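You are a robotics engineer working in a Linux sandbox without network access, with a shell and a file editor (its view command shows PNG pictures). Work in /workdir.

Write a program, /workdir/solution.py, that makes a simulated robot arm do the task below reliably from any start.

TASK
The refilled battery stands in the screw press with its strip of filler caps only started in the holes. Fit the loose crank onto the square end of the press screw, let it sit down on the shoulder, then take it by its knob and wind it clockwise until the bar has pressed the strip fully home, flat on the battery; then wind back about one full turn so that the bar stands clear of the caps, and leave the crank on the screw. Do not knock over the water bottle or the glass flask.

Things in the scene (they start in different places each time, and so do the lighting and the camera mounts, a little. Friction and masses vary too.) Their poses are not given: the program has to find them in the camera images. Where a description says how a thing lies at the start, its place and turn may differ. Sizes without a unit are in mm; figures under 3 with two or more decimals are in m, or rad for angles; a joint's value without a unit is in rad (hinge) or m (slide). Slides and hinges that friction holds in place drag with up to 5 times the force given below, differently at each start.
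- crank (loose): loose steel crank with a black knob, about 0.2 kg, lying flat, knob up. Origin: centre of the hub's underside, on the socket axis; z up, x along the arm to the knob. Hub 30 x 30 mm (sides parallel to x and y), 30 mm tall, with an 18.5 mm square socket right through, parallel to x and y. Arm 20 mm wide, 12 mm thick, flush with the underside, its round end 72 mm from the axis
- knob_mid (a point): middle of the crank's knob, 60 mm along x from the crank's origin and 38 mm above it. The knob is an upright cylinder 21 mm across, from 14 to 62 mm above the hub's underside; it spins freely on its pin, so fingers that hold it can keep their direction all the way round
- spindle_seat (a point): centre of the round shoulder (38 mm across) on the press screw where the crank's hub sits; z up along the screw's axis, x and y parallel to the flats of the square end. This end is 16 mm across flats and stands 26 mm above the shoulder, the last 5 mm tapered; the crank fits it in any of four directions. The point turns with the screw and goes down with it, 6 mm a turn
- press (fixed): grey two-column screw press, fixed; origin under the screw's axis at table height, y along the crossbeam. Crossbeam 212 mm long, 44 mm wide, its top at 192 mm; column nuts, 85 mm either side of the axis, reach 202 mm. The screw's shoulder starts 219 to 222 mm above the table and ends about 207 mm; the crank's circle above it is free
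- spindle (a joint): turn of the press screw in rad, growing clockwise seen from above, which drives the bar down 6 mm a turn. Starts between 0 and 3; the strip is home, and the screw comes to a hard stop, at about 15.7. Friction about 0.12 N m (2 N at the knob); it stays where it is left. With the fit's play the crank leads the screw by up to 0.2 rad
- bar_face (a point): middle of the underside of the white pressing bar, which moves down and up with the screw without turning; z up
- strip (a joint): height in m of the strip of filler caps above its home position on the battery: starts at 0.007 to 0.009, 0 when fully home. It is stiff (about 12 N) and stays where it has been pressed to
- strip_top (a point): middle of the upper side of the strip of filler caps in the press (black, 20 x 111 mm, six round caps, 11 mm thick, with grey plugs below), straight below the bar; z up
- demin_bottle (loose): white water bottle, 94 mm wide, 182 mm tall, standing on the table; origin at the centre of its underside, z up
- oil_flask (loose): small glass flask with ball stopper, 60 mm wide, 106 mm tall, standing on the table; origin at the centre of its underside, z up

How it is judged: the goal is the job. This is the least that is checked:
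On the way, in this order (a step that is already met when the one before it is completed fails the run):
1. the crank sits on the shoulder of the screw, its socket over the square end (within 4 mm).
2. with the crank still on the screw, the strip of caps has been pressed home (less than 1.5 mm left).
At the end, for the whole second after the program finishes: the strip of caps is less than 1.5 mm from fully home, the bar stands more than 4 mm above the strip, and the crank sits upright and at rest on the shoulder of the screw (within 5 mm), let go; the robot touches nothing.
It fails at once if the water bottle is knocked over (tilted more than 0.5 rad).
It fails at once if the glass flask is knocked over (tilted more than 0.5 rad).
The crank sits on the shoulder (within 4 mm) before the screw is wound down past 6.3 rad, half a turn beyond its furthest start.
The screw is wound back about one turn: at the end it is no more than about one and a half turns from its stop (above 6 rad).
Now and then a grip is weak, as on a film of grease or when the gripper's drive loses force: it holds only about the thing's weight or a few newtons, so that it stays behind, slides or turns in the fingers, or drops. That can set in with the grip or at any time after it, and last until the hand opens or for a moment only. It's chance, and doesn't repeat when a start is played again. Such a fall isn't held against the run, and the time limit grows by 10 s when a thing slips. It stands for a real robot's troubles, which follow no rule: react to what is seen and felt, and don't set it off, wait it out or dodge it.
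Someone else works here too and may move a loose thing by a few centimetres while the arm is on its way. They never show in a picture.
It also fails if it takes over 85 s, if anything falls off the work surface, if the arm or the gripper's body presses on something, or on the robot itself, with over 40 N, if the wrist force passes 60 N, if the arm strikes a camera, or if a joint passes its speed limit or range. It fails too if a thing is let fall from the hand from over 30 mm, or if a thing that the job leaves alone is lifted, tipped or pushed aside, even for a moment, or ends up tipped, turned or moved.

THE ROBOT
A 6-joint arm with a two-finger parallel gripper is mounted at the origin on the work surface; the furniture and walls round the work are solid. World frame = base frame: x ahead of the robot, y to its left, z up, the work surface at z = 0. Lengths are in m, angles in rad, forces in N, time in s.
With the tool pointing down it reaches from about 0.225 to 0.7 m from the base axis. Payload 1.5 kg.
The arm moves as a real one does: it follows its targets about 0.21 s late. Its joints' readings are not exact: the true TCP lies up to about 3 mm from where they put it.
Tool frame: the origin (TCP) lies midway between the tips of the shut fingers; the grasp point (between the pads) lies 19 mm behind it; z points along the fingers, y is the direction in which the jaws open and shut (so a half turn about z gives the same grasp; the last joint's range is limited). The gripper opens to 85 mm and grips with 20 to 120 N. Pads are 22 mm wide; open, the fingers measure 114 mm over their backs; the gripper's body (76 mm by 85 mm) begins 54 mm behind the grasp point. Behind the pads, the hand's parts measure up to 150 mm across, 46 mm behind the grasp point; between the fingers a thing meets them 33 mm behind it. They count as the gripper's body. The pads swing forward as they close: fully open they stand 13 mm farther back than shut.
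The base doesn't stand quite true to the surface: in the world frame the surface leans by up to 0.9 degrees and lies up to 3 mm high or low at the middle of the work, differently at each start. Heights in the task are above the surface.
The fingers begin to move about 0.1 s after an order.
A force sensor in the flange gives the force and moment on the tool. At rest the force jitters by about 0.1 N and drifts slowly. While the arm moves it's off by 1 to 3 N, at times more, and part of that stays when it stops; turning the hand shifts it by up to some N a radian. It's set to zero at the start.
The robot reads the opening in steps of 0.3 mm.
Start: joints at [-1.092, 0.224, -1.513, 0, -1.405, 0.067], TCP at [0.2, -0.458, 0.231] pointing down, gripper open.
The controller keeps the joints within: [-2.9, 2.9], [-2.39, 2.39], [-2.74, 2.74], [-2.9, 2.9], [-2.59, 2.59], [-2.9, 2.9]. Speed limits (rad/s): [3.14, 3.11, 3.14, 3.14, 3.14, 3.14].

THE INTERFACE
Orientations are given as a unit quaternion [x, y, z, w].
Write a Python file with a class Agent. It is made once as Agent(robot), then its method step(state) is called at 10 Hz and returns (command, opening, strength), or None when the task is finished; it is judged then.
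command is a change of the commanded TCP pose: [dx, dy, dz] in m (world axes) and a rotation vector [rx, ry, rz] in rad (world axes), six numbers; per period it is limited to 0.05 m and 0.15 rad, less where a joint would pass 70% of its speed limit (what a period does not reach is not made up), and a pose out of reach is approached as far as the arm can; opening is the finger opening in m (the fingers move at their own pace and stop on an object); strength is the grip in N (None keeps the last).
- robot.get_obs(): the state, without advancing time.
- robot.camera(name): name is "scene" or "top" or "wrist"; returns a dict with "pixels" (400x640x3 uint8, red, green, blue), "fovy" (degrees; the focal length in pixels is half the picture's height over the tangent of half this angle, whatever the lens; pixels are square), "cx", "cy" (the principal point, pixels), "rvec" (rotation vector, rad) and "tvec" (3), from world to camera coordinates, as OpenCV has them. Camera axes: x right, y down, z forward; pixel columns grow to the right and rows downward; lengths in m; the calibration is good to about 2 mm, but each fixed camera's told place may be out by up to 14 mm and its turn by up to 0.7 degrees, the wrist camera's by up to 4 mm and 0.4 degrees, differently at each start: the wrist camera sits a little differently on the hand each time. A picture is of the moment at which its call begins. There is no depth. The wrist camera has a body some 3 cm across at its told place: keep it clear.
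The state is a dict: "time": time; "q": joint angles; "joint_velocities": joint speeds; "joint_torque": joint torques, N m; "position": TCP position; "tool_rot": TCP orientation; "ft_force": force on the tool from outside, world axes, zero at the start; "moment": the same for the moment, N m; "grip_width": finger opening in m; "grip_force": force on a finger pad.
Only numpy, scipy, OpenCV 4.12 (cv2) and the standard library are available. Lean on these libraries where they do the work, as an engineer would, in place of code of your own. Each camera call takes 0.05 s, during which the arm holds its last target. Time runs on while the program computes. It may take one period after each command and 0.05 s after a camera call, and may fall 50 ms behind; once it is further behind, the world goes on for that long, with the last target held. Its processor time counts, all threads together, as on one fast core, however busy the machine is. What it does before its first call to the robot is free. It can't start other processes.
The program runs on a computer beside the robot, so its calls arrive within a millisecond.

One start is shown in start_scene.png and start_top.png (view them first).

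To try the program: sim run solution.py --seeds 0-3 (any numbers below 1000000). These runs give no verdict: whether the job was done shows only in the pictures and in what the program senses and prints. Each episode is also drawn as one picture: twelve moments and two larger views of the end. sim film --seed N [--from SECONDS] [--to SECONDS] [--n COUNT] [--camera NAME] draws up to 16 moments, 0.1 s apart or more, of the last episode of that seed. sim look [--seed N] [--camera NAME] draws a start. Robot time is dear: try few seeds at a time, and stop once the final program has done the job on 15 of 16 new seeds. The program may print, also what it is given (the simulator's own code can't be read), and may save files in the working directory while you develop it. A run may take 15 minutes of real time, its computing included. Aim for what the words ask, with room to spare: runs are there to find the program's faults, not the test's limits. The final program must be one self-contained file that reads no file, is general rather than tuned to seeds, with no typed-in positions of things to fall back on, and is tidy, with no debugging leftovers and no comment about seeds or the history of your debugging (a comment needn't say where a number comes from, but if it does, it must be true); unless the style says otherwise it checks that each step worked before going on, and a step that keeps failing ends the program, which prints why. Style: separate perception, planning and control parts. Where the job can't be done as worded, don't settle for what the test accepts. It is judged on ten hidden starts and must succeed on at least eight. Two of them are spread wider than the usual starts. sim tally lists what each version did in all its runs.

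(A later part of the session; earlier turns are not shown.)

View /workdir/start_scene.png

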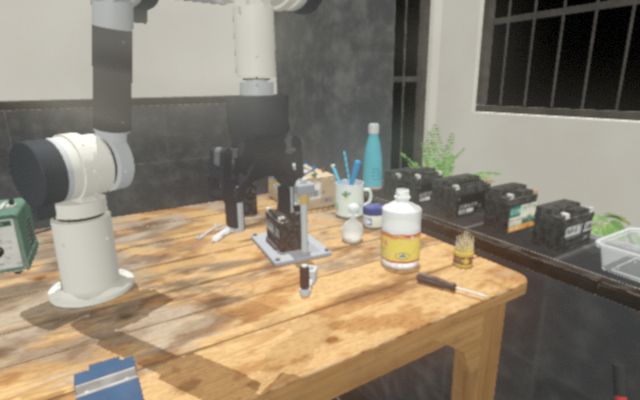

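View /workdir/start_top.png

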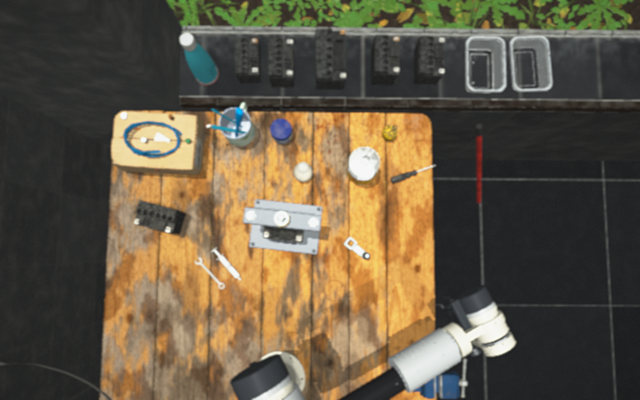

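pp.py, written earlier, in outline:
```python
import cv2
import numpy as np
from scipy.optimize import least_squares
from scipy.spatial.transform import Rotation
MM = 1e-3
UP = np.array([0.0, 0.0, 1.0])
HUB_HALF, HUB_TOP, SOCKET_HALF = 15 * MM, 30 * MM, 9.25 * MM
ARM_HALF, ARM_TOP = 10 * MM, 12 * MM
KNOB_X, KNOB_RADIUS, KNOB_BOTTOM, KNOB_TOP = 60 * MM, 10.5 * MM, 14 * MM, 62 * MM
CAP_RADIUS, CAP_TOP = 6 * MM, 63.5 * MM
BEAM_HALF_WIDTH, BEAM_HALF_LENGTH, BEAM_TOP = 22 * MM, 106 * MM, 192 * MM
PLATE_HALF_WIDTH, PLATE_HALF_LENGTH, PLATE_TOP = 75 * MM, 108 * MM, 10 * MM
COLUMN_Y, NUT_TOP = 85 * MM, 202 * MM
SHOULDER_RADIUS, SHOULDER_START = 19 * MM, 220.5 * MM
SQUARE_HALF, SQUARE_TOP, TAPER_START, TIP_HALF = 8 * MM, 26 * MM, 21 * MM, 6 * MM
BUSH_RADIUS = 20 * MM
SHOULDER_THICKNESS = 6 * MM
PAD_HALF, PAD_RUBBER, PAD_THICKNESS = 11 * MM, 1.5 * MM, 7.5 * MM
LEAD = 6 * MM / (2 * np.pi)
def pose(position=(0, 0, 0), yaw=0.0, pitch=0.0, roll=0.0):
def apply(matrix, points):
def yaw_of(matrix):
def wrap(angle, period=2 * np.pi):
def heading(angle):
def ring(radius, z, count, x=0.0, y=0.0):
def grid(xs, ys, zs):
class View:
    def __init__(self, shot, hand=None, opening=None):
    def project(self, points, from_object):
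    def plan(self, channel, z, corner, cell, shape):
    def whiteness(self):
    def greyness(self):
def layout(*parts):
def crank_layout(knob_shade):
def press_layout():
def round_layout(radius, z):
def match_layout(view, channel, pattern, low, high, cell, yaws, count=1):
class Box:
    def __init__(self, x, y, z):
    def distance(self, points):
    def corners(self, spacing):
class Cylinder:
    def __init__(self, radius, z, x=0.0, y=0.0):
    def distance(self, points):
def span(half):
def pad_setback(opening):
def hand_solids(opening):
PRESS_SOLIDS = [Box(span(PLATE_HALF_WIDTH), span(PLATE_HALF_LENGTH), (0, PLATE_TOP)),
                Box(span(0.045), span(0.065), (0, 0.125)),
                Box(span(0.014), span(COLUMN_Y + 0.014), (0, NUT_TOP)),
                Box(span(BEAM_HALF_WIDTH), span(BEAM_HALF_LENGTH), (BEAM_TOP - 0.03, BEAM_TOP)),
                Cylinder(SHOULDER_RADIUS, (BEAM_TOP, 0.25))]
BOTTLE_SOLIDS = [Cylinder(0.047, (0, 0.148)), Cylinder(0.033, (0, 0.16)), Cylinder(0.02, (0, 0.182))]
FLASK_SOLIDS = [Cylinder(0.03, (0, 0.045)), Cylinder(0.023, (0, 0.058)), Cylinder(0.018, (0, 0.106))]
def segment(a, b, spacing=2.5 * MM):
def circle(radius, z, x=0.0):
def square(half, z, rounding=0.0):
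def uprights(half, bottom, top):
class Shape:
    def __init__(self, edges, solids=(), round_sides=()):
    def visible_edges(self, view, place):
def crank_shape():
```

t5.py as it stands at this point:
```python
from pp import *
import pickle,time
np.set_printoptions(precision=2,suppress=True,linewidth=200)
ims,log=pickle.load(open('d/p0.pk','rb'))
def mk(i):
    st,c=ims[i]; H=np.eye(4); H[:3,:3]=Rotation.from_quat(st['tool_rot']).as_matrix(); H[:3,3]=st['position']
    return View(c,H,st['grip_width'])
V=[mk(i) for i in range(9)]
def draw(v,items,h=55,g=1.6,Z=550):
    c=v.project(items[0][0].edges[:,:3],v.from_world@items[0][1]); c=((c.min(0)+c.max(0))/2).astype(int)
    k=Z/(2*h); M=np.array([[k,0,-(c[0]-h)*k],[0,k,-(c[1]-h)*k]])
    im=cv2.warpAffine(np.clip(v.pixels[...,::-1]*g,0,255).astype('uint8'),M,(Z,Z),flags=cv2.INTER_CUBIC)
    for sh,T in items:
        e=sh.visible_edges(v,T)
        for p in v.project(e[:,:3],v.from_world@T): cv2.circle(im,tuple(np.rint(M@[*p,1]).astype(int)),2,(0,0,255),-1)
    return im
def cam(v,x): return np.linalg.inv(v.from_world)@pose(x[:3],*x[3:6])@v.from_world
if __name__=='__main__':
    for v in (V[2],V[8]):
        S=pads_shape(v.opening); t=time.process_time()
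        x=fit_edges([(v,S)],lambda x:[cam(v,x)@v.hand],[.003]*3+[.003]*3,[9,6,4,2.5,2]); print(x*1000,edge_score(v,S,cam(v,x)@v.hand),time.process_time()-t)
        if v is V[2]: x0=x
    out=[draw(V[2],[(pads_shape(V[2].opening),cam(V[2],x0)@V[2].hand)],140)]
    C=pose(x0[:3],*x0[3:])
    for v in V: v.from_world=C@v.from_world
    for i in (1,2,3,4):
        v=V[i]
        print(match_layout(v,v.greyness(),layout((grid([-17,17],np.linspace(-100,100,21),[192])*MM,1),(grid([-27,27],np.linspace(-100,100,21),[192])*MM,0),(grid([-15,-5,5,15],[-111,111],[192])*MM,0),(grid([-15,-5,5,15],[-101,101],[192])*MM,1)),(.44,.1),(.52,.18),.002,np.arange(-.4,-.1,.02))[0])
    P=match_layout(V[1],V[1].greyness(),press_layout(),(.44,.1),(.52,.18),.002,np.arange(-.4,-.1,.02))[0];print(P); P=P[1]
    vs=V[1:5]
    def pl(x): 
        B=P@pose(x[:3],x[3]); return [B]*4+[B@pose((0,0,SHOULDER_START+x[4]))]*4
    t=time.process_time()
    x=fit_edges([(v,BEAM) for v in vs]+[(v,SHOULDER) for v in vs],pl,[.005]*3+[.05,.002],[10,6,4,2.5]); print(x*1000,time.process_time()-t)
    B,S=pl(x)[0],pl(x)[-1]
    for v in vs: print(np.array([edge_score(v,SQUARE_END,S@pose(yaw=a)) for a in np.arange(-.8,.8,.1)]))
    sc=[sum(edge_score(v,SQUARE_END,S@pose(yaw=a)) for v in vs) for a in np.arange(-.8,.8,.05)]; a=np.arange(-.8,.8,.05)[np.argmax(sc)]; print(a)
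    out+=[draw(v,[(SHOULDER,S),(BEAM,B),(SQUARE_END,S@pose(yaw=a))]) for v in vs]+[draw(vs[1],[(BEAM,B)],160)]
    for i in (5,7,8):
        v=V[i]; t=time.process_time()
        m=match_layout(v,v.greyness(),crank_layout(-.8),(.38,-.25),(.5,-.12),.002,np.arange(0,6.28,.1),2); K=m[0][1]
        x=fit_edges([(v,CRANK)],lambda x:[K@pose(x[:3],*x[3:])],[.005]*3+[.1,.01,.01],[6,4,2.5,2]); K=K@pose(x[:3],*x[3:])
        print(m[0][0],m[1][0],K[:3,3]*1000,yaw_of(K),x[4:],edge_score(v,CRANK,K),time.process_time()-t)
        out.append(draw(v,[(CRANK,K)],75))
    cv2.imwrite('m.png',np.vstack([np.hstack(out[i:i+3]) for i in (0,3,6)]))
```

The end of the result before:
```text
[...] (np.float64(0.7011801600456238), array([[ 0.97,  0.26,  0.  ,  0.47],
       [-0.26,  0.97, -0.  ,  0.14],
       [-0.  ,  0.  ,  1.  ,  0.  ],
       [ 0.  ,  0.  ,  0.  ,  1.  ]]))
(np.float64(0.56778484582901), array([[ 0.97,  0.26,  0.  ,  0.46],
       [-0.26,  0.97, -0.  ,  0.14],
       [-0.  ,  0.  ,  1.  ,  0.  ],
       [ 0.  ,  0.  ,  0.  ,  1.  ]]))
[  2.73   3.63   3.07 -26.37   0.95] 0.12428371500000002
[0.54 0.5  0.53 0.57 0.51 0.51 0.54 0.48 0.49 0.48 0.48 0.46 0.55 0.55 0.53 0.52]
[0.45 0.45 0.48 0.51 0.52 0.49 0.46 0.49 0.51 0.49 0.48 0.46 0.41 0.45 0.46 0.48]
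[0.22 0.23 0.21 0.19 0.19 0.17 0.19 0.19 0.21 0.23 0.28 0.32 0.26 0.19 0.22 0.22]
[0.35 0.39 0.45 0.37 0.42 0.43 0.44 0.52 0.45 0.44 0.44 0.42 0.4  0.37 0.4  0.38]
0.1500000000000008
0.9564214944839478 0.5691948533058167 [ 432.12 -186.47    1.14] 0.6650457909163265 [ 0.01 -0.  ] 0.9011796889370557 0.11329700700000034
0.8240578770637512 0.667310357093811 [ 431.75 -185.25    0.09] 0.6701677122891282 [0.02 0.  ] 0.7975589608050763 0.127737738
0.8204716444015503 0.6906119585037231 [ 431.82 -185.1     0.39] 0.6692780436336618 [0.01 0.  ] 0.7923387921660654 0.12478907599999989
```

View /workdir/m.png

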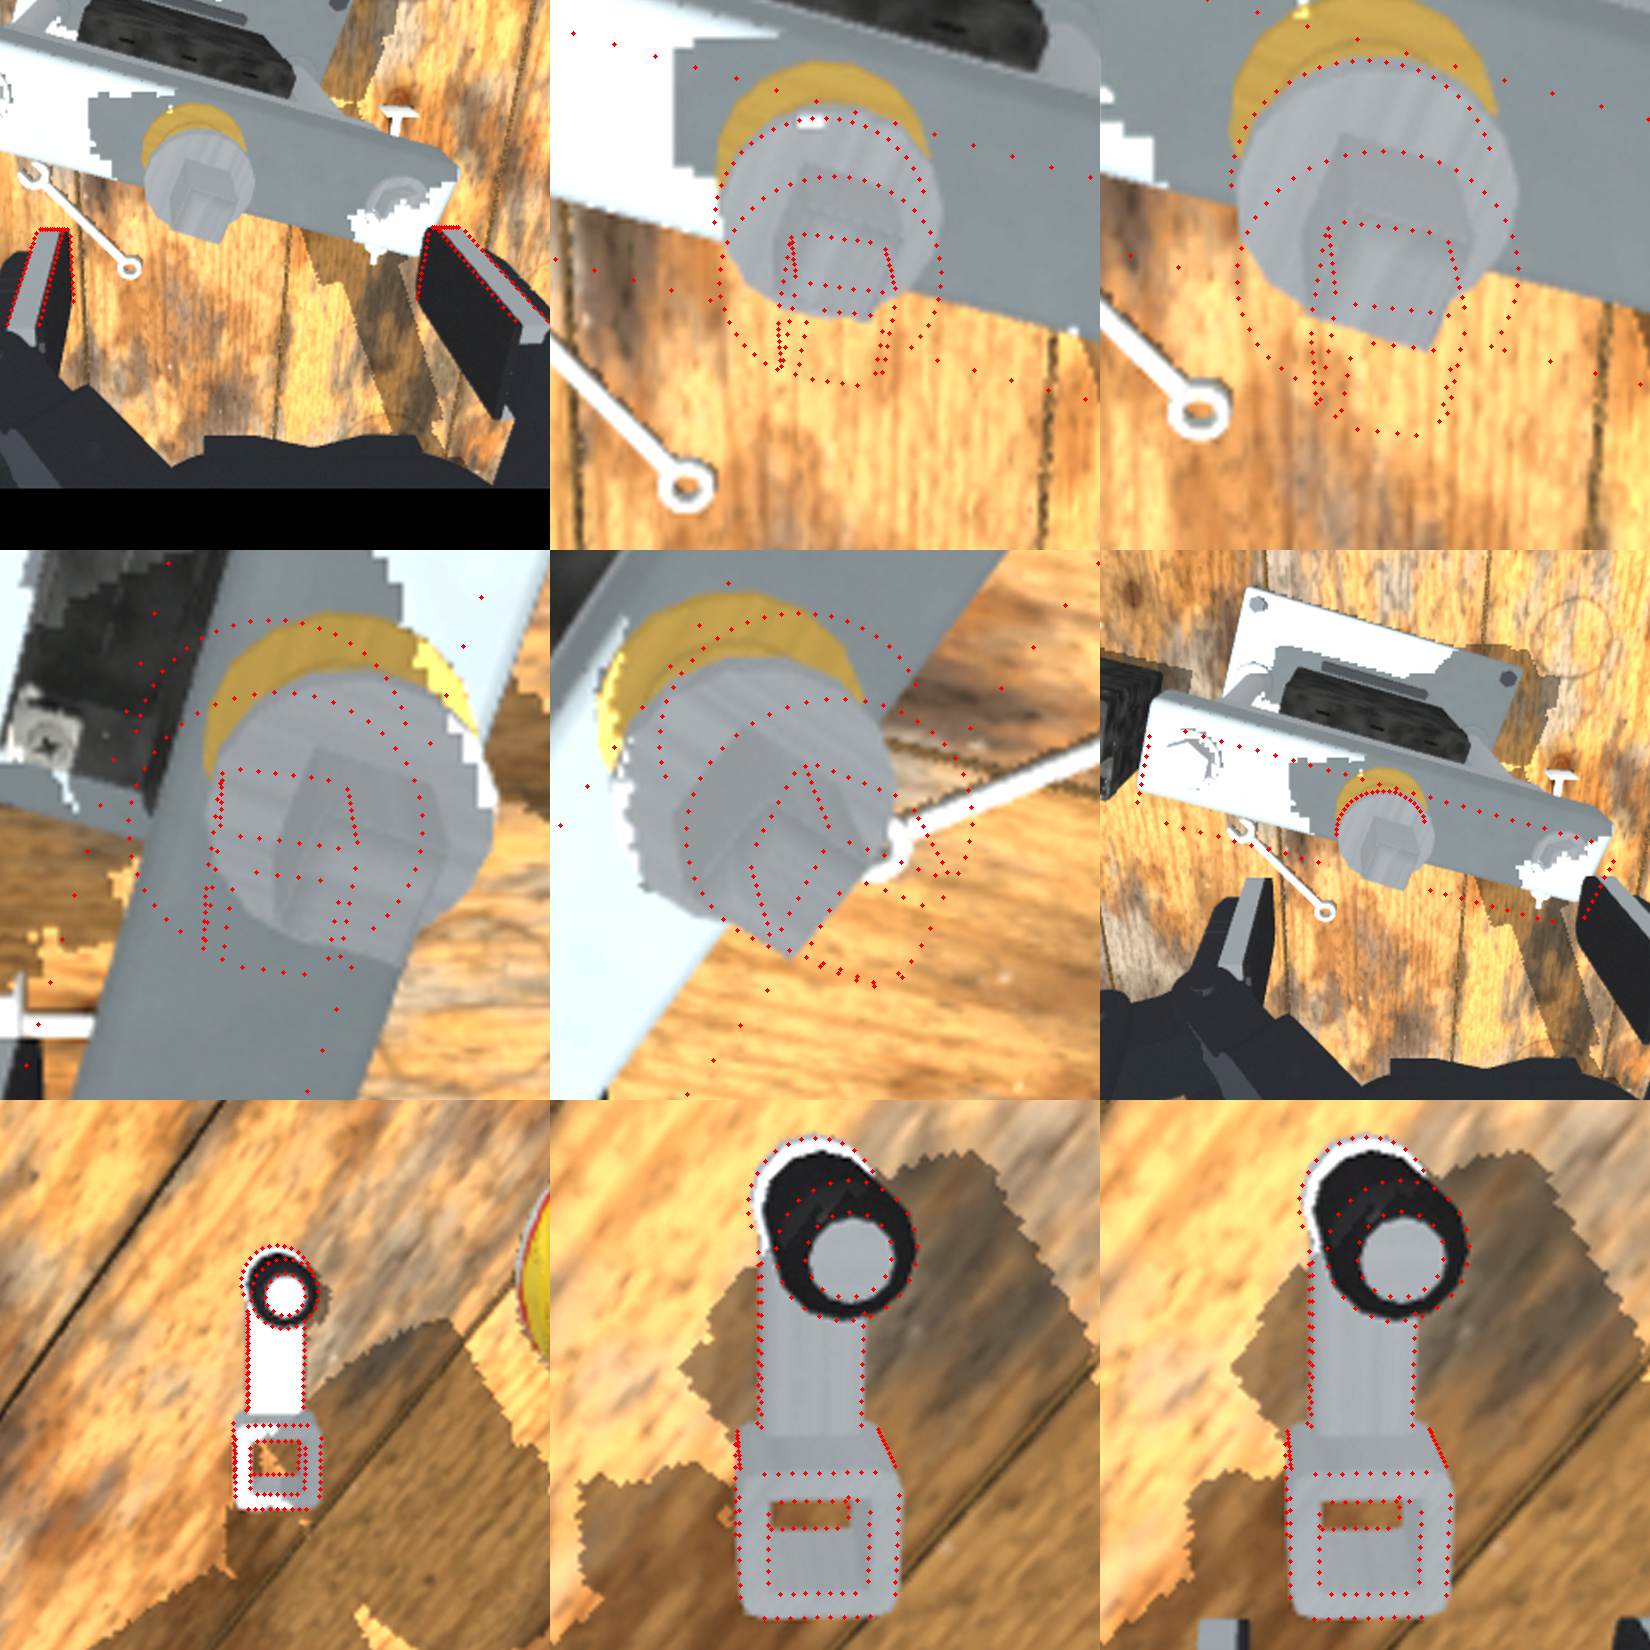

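```bash
cd /workdir; cat >> p3.py <<'E'


def cast_layout(view, place, shaded_solids, z, half, spacing, background=0.0):
    """The layout of an upright thing as this view would show it near the given place.

    Each solid comes with its shade, or with NaN where the shade is not known.
    """
    steps = np.arange(-half, half + spacing / 2, spacing)
    points = grid(steps, steps, [z])
    rays = np.linalg.inv(view.from_world @ place)[:3, 3] - points
    samples = points[:, None] + (rays / rays[:, 2:])[:, None] * (np.arange(0.26, 0, -1.5 * MM) - z)[:, None]
    shades, nearest = np.full(len(points), background), np.full(len(points), samples.shape[1])
    for solid, shade in shaded_solids:
        inside = solid.distance(samples) < 0
        front = inside.any(axis=1) & (inside.argmax(axis=1) < nearest)
        shades[front], nearest[front] = shade, inside.argmax(axis=1)[front]
    known = ~np.isnan(shades)
    return points[known], shades[known]


def rematch(view, channel, place, shaded_solids, z, half, spacing, reach, background=0.0):
    """(score, pose) of an upright thing that stands within reach of the given place."""
    pattern = cast_layout(view, place, shaded_solids, z, half, spacing, background)
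    centre = place[:2, 3]
    return match_layout(view, channel, pattern, centre - reach, centre + reach, 1.5 * MM, [yaw_of(place)])[0]


SCREW_SHADES = [(Cylinder(SHOULDER_RADIUS, (SHOULDER_START - SHOULDER_THICKNESS, SHOULDER_START)), 1),
                (Cylinder(10 * MM, (BEAM_TOP, SHOULDER_START + SQUARE_TOP)), 1),
                (Cylinder(BUSH_RADIUS, (BEAM_TOP, BEAM_TOP + 5 * MM)), 0),
                (Box(span(BEAM_HALF_WIDTH), span(BEAM_HALF_LENGTH), (BEAM_TOP - 0.02, BEAM_TOP)), 1)]
E
cat p1.py p2.py p3.py > pp.py; python3 - <<'E'
s=open('t5.py').read()
a=s.index("        print(match_layout(v"); b=s.index("    vs=V[1:5]")
s=s[:a]+"""        for bg in (np.nan,.4):
            t=time.process_time(); m=rematch(v,v.greyness(),pose((.46,.125,0),-.27),SCREW_SHADES,.2,.033,.003,.035,bg); print(m[0],m[1][:2,3]*1000,time.process_time()-t)
    P=m[1]
"""+s[b:]
open('t5.py','w').write(s)
E
python3 t5.py
```

View /workdir/m.png

```text
[ 2.99  2.21 -1.73 -3.69 -8.43 -1.21] 0.7160468188628861 0.026722441000000208
[ 2.53  1.91 -1.64 -3.   -7.28 -2.32] 0.7498073550167449 0.01884749500000016
0.7448024153709412 [470. 141.] 0.02838951100000009
0.7790961265563965 [470. 141.] 0.03149482399999992
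0.782762348651886 [470. 141.] 0.035628617000000196
0.7880027294158936 [470. 141.] 0.03646164799999996
0.8871220350265503 [468.5 141. ] 0.029694043000000114
0.766986608505249 [468.5 141. ] 0.034949696999999835
0.776414155960083 [468.5 141. ] 0.035017576999999855
0.7367250323295593 [470. 141.] 0.03131970400000017
[ -0.47  -0.25  -1.71 -13.37  -2.56] 0.10686187200000008
[0.3  0.32 0.38 0.41 0.42 0.47 0.52 0.55 0.56 0.5  0.36 0.3  0.33 0.37 0.35 0.32]
[0.26 0.28 0.3  0.4  0.36 0.37 0.42 0.45 0.43 0.34 0.28 0.29 0.33 0.31 0.29 0.27]
[0.24 0.27 0.25 0.33 0.38 0.41 0.45 0.48 0.48 0.38 0.31 0.32 0.3  0.29 0.27 0.26]
[0.27 0.32 0.29 0.3  0.29 0.33 0.36 0.38 0.37 0.38 0.39 0.39 0.3  0.29 0.3  0.26]
-0.04999999999999938
0.9564214944839478 0.5691948533058167 [ 432.12 -186.47    1.14] 0.6650457909163265 [ 0.01 -0.  ] 0.9011796889370557 0.11080603499999997
0.8240578770637512 0.667310357093811 [ 431.75 -185.25    0.09] 0.6701677122891282 [0.02 0.  ] 0.7975589608050763 0.11105187599999988
0.8204716444015503 0.6906119585037231 [ 431.82 -185.1     0.39] 0.6692780436336618 [0.01 0.  ] 0.7923387921660654 0.12610516699999996
```

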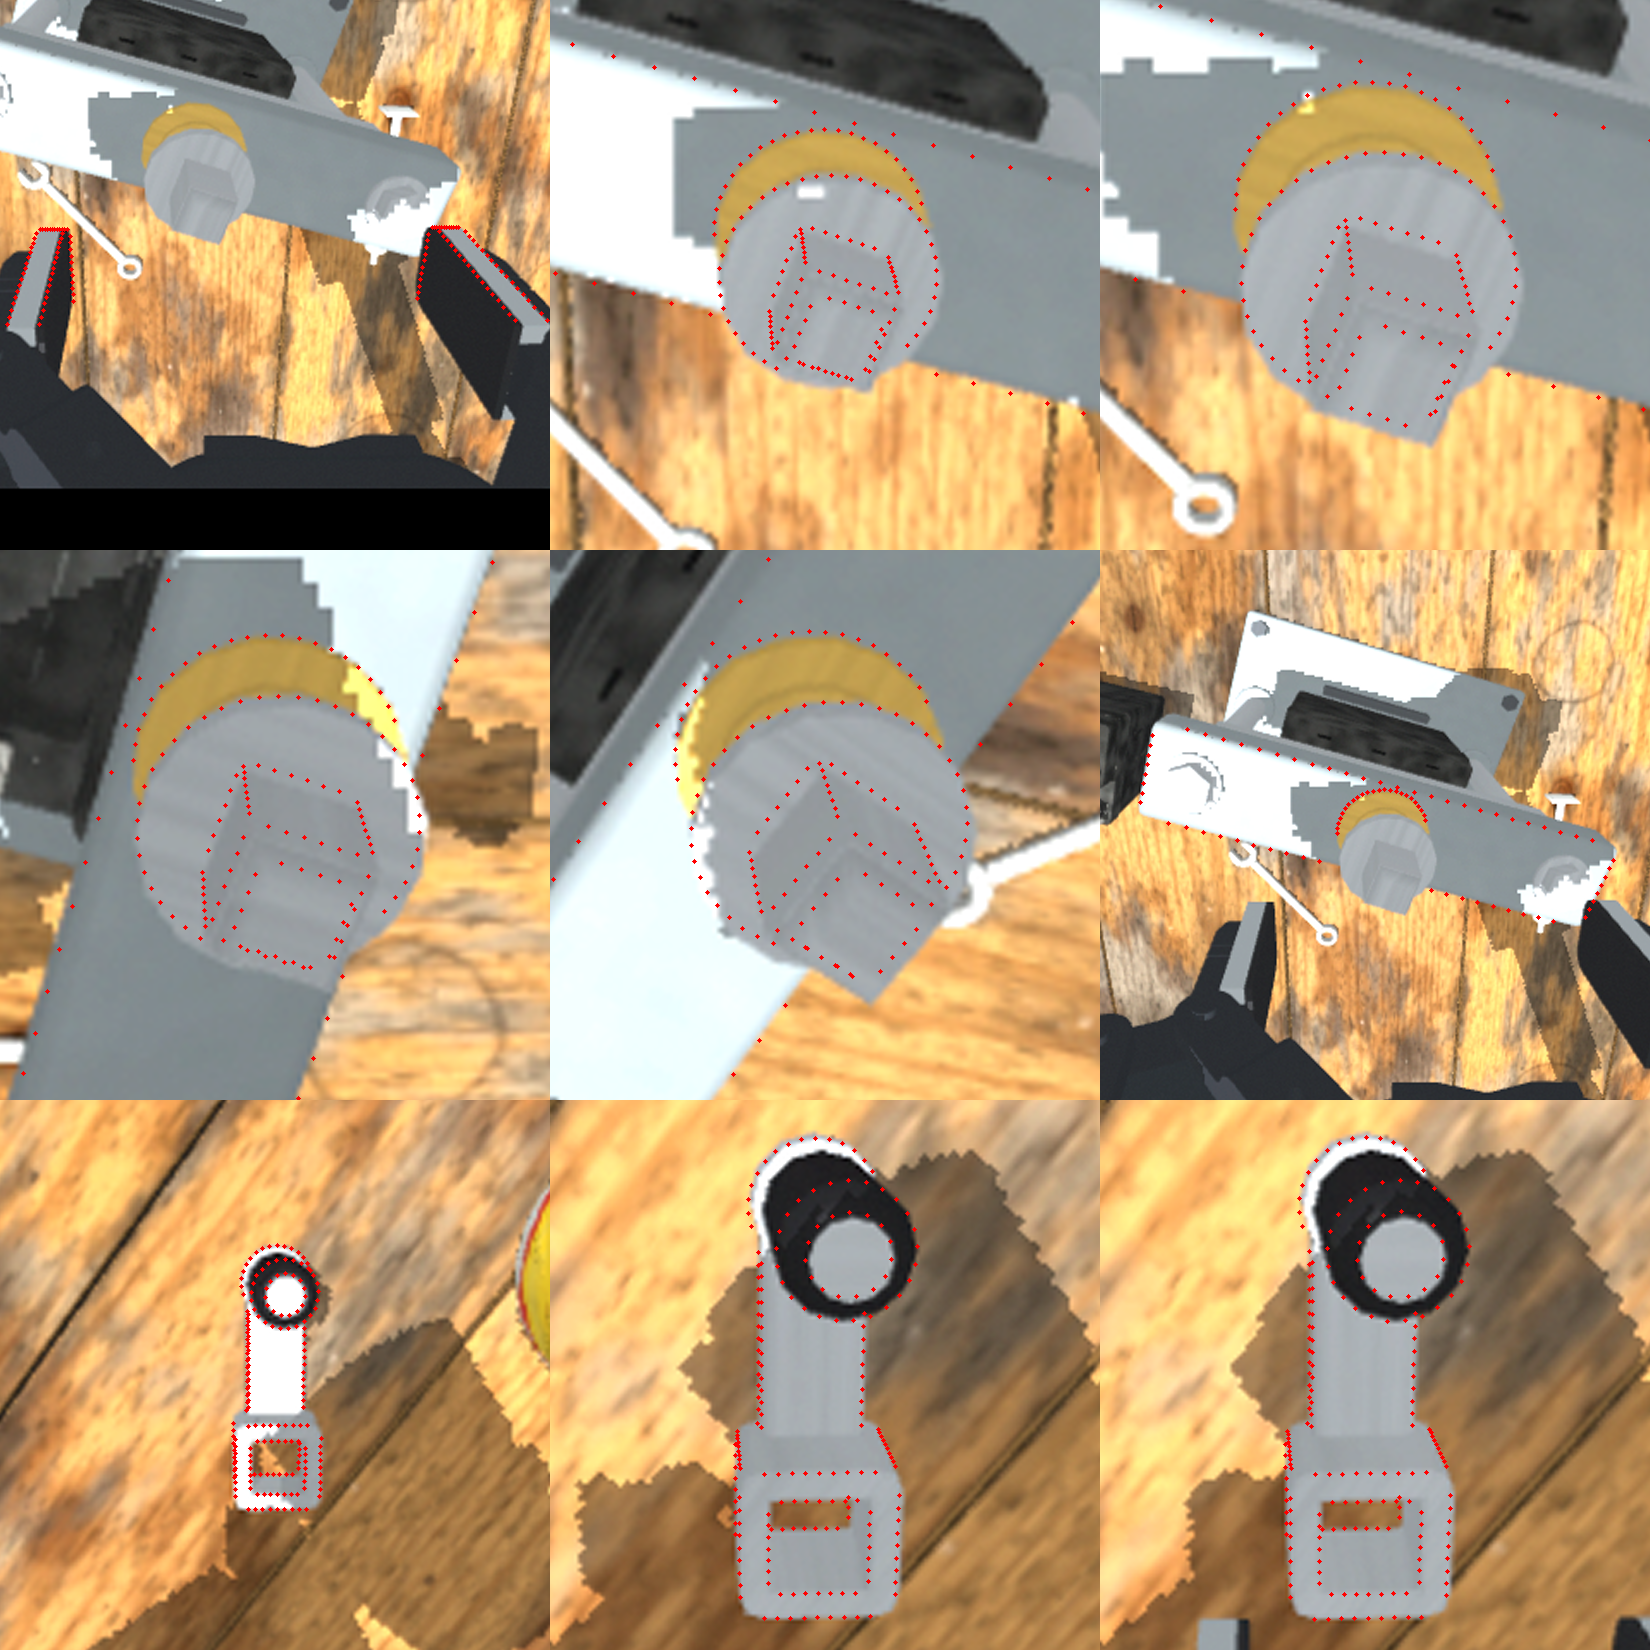

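```bash
cd /workdir; cat > t6.py <<'E'
from t5 import *
import pp
vs=V[1:5]; v=V[2]; S=pads_shape(v.opening)
x0=fit_edges([(v,S)],lambda x:[cam(v,x)@v.hand],[.003]*3+[.003]*3,[9,6,4,2.5,2])
C=pose(x0[:3],*x0[3:])
for v in V: v.from_world=C@v.from_world
P=pose((.4695,.141,0),-.283)
def build(th,tip,br,bw,rub,pth,sr):
    pp.PAD_RUBBER=rub*MM; pp.PAD_THICKNESS=pth*MM
    SH=Shape([circle(sr*MM,0),circle(sr*MM,-th*MM)],[Cylinder(sr*MM,(-th*MM,0)),Cylinder(11*MM,(0,SQUARE_TOP))])
    SQ=Shape([square(SQUARE_HALF,0),square(tip*MM,SQUARE_TOP),square(SQUARE_HALF,TAPER_START),uprights(SQUARE_HALF,0,TAPER_START)],[SQUARE_SOLID,Box(span(tip*MM),span(tip*MM),(0,SQUARE_TOP))])
    BE=Shape([circle(br*MM,BEAM_TOP)]+[segment((x,-.1,BEAM_TOP-.0005),(x,.1,BEAM_TOP-.0005),8*MM) for x in span(BEAM_HALF_WIDTH-bw*MM)]+[segment((-.02,y,BEAM_TOP-.0005),(.02,y,BEAM_TOP-.0005),5*MM) for y in span(BEAM_HALF_LENGTH-bw*MM)],BEAM.solids)
    return SH,SQ,BE,pads_shape(vs[0].opening)
def run(d,show=False):
    SH,SQ,BE,PA=build(**d)
    def pl(x):
        B=P@pose(x[:3],x[3]); S=B@pose((0,0,SHOULDER_START+x[4]),-.05+x[5]); c=[cam(v,x[6:]) for v in vs]
        return [k@B for k in c]+[k@S for k in c]*2+[k@v.hand for k,v in zip(c,vs)]
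    parts=[(v,s) for s in (BE,SH,SQ,PA) for v in vs]
    x=fit_edges(parts,pl,[.005]*3+[.05,.002,.05]+[.002]*3+[.004]*3,[5,3,2,2])
    sc=np.array([edge_score(v,s,T) for (v,s),T in zip(parts,pl(x))]).reshape(4,4).mean(1)
    print(d,sc.round(3)*100,x*1000)
    if show:
        p=pl(x); cv2.imwrite('m.png',np.vstack([np.hstack([draw(vs[i],[(SH,p[4+i]),(BE,p[i]),(SQ,p[4+i])],45,Z=700) for i in r]) for r in ((0,1),(2,3))]))
d=dict(th=5,tip=6.5,br=20,bw=.5,rub=1.5,pth=7.5,sr=19)
for k,vals in dict(th=[3,4,5,6,8],tip=[5.5,6,6.5,7],br=[19,19.5,20,21],bw=[0,.5,1],rub=[1,1.5,2],pth=[6.5,7,7.5,8],sr=[18.6,18.8]).items():
    for a in vals: run({**d,k:a})
run(d,True)
E
python3 t6.py
```

View /workdir/m.png

```text
{'th': 3, 'tip': 6.5, 'br': 20, 'bw': 0.5, 'rub': 1.5, 'pth': 7.5, 'sr': 19} [83.6 80.8 68.6 72. ] [ 0.08 -0.13  0.36  1.03 -0.47 19.06  0.3   0.78 -0.58  1.02 -1.45  6.04]
{'th': 4, 'tip': 6.5, 'br': 20, 'bw': 0.5, 'rub': 1.5, 'pth': 7.5, 'sr': 19} [83.4 81.3 71.1 71.9] [ 0.05 -0.13  0.31  0.73  0.26  9.31  0.25  0.78 -0.53  0.88 -1.18  5.97]
{'th': 5, 'tip': 6.5, 'br': 20, 'bw': 0.5, 'rub': 1.5, 'pth': 7.5, 'sr': 19} [83.3 81.7 71.7 71.8] [ 0.04 -0.12  0.26  0.47  0.77  1.59  0.21  0.76 -0.48  0.73 -0.92  5.77]
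{'th': 6, 'tip': 6.5, 'br': 20, 'bw': 0.5, 'rub': 1.5, 'pth': 7.5, 'sr': 19} [83.3 79.7 71.2 71.8] [ 0.06 -0.14  0.19  0.47  0.98  0.98  0.22  0.71 -0.45  0.7  -1.    5.38]
{'th': 8, 'tip': 6.5, 'br': 20, 'bw': 0.5, 'rub': 1.5, 'pth': 7.5, 'sr': 19} [83.2 66.5 71.9 71.9] [ 0.08 -0.18  0.21  0.76  0.75  1.57  0.28  0.71 -0.47  0.81 -1.38  5.4 ]
{'th': 5, 'tip': 5.5, 'br': 20, 'bw': 0.5, 'rub': 1.5, 'pth': 7.5, 'sr': 19} [83.4 82.6 70.7 71.8] [ 0.05 -0.11  0.3   0.51  0.95 -1.82  0.22  0.77 -0.49  0.72 -1.02  5.84]
{'th': 5, 'tip': 6, 'br': 20, 'bw': 0.5, 'rub': 1.5, 'pth': 7.5, 'sr': 19} [83.4 82.5 72.3 71.8] [ 0.04 -0.11  0.27  0.46  0.88 -0.18  0.21  0.76 -0.49  0.73 -0.94  5.79]
{'th': 5, 'tip': 6.5, 'br': 20, 'bw': 0.5, 'rub': 1.5, 'pth': 7.5, 'sr': 19} [83.3 81.7 71.7 71.8] [ 0.04 -0.12  0.26  0.47  0.77  1.59  0.21  0.76 -0.48  0.73 -0.92  5.77]
{'th': 5, 'tip': 7, 'br': 20, 'bw': 0.5, 'rub': 1.5, 'pth': 7.5, 'sr': 19} [83.4 82.8 70.5 71.8] [ 0.01 -0.1   0.25  0.26  0.82 -3.05  0.17  0.78 -0.47  0.67 -0.72  5.86]
{'th': 5, 'tip': 6.5, 'br': 19, 'bw': 0.5, 'rub': 1.5, 'pth': 7.5, 'sr': 19} [86.4 82.1 71.3 72. ] [ 0.03 -0.09  0.21  1.34  1.    2.27  0.28  0.89 -0.63  1.   -1.34  6.86]
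{'th': 5, 'tip': 6.5, 'br': 19.5, 'bw': 0.5, 'rub': 1.5, 'pth': 7.5, 'sr': 19} [87.5 81.9 71.3 71.9] [ 0.02 -0.08  0.27  0.81  0.88  2.99  0.23  0.86 -0.58  0.87 -1.05  6.57]
{'th': 5, 'tip': 6.5, 'br': 20, 'bw': 0.5, 'rub': 1.5, 'pth': 7.5, 'sr': 19} [83.3 81.7 71.7 71.8] [ 0.04 -0.12  0.26  0.47  0.77  1.59  0.21  0.76 -0.48  0.73 -0.92  5.77]
{'th': 5, 'tip': 6.5, 'br': 21, 'bw': 0.5, 'rub': 1.5, 'pth': 7.5, 'sr': 19} [66.  81.9 71.6 71.9] [ 0.05 -0.14  0.14  0.97  0.95  1.11  0.26  0.79 -0.55  0.91 -1.27  6.08]
{'th': 5, 'tip': 6.5, 'br': 20, 'bw': 0, 'rub': 1.5, 'pth': 7.5, 'sr': 19} [80.5 81.8 71.6 71.5] [-0.06 -0.07 -0.71  1.33  1.22  2.66  0.05  0.46 -0.23  0.36  0.17  3.36]
{'th': 5, 'tip': 6.5, 'br': 20, 'bw': 0.5, 'rub': 1.5, 'pth': 7.5, 'sr': 19} [83.3 81.7 71.7 71.8] [ 0.04 -0.12  0.26  0.47  0.77  1.59  0.21  0.76 -0.48  0.73 -0.92  5.77]
{'th': 5, 'tip': 6.5, 'br': 20, 'bw': 1, 'rub': 1.5, 'pth': 7.5, 'sr': 19} [76.7 81.2 71.5 71.8] [ 0.06 -0.1   1.6   1.22 -0.31  2.24  0.3   0.95 -0.61  0.91 -1.5   7.21]
{'th': 5, 'tip': 6.5, 'br': 20, 'bw': 0.5, 'rub': 1, 'pth': 7.5, 'sr': 19} [83.1 82.2 71.5 70. ] [ 0.03 -0.12  0.43  0.53  0.66  1.66  0.29  0.93 -0.3   0.81 -1.23  6.56]
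{'th': 5, 'tip': 6.5, 'br': 20, 'bw': 0.5, 'rub': 1.5, 'pth': 7.5, 'sr': 19} [83.3 81.7 71.7 71.8] [ 0.04 -0.12  0.26  0.47  0.77  1.59  0.21  0.76 -0.48  0.73 -0.92  5.77]
{'th': 5, 'tip': 6.5, 'br': 20, 'bw': 0.5, 'rub': 2, 'pth': 7.5, 'sr': 19} [83.4 81.9 72.  88. ] [ 0.04 -0.12  0.14  0.28  0.88  0.52  0.08  0.67 -0.51  0.59 -0.37  5.25]
{'th': 5, 'tip': 6.5, 'br': 20, 'bw': 0.5, 'rub': 1.5, 'pth': 6.5, 'sr': 19} [82.5 80.  71.8 87.3] [ 0.04 -0.01 -1.45 -0.72  1.78  5.54 -0.69 -0.75 -2.03  0.11  2.88 -1.9 ]
{'th': 5, 'tip': 6.5, 'br': 20, 'bw': 0.5, 'rub': 1.5, 'pth': 7, 'sr': 19} [83.3 81.3 71.6 85.7] [ 0.04 -0.06 -0.83  0.04  1.46  3.45 -0.22 -0.19 -1.4   0.54  0.98  0.91]
{'th': 5, 'tip': 6.5, 'br': 20, 'bw': 0.5, 'rub': 1.5, 'pth': 7.5, 'sr': 19} [83.3 81.7 71.7 71.8] [ 0.04 -0.12  0.26  0.47  0.77  1.59  0.21  0.76 -0.48  0.73 -0.92  5.77]
{'th': 5, 'tip': 6.5, 'br': 20, 'bw': 0.5, 'rub': 1.5, 'pth': 8, 'sr': 19} [83.  83.3 71.5 65. ] [ 0.05 -0.11  0.7  -1.16  0.65  0.54 -0.78  1.09  0.17 -0.29  3.26  7.32]
{'th': 5, 'tip': 6.5, 'br': 20, 'bw': 0.5, 'rub': 1.5, 'pth': 7.5, 'sr': 18.6} [83.6 77.  71.4 72. ] [ 0.05 -0.13  0.39  1.09  0.41  7.06  0.3   0.83 -0.62  1.07 -1.48  6.44]
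{'th': 5, 'tip': 6.5, 'br': 20, 'bw': 0.5, 'rub': 1.5, 'pth': 7.5, 'sr': 18.8} [83.4 82.8 71.4 72. ] [ 0.04 -0.1   0.36  0.77  0.66  4.24  0.24  0.81 -0.57  0.91 -1.13  6.23]
{'th': 5, 'tip': 6.5, 'br': 20, 'bw': 0.5, 'rub': 1.5, 'pth': 7.5, 'sr': 19} [83.3 81.7 71.7 71.8] [ 0.04 -0.12  0.26  0.47  0.77  1.59  0.21  0.76 -0.48  0.73 -0.92  5.77]
```

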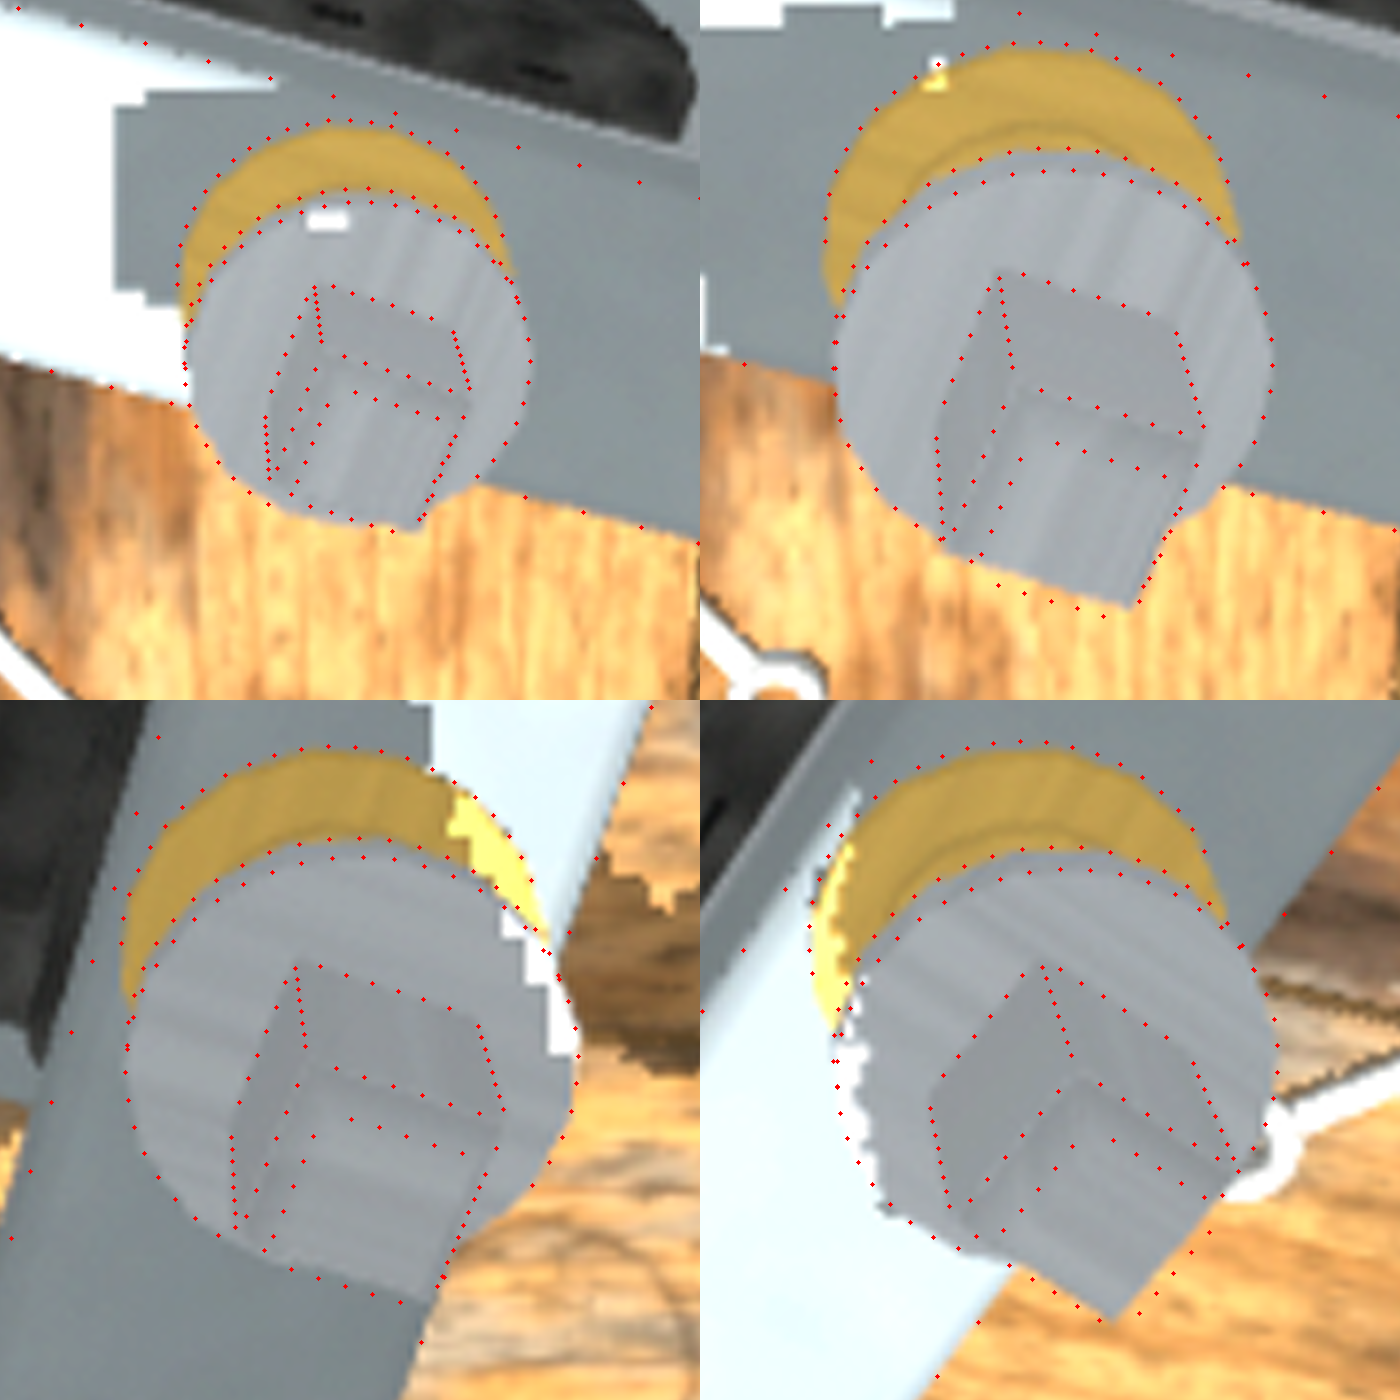

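```bash
cd /workdir; cat > t7.py <<'E'
import numpy as np,pickle
from scipy.optimize import least_squares
ims,log=pickle.load(open('d/p0.pk','rb'))
q=np.array([s['q'] for s,_,_ in log]); p=np.array([s['position'] for s,_,_ in log]); T=np.array([x for _,x,_ in log]); t=np.array([s['time'] for s,_,_ in log])
r=p[:,0]*np.cos(q[:,0])+p[:,1]*np.sin(q[:,0]); z=p[:,2]
def f(x):
    a=q[:,1]; b=q[:,1]-q[:,2]
    return np.r_[x[0]*np.sin(a)+x[1]*np.sin(b)+x[3]*np.cos(b)-r, x[2]+x[0]*np.cos(a)+x[1]*np.cos(b)-x[3]*np.sin(b)-z]
s=least_squares(f,[.4,.4,0,0]); print(s.x,np.abs(s.fun).max())
L=s.x[0]+np.hypot(s.x[1],s.x[3]); print([(h,round(np.sqrt(L*L-(h-s.x[2])**2),3)) for h in (0,.1,.2,.25,.28,.32)])
for i in range(50,66): print(round(t[i],2),T[i,2].round(4),p[i,2].round(4))
E
python3 t7.py
```

```text
[ 3.56752773e-01  4.25680208e-01 -4.63823580e-02 -2.23760549e-04] 0.002962850303221687
[(0, np.float64(0.781)), (0.1, np.float64(0.769)), (0.2, np.float64(0.743)), (0.25, np.float64(0.724)), (0.28, np.float64(0.711)), (0.32, np.float64(0.691))]
5.1 0.33 0.3305
5.2 0.33 0.3306
5.3 0.33 0.3306
5.4 0.3238 0.3306
5.55 0.3089 0.3306
5.65 0.2911 0.3305
5.75 0.2762 0.3232
5.85 0.27 0.3083
5.95 0.27 0.2933
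6.05 0.27 0.2817
6.15 0.27 0.2754
6.25 0.27 0.2731
6.35 0.27 0.2718
6.45 0.27 0.2711
6.55 0.27 0.2708
6.7 0.27 0.2707
```

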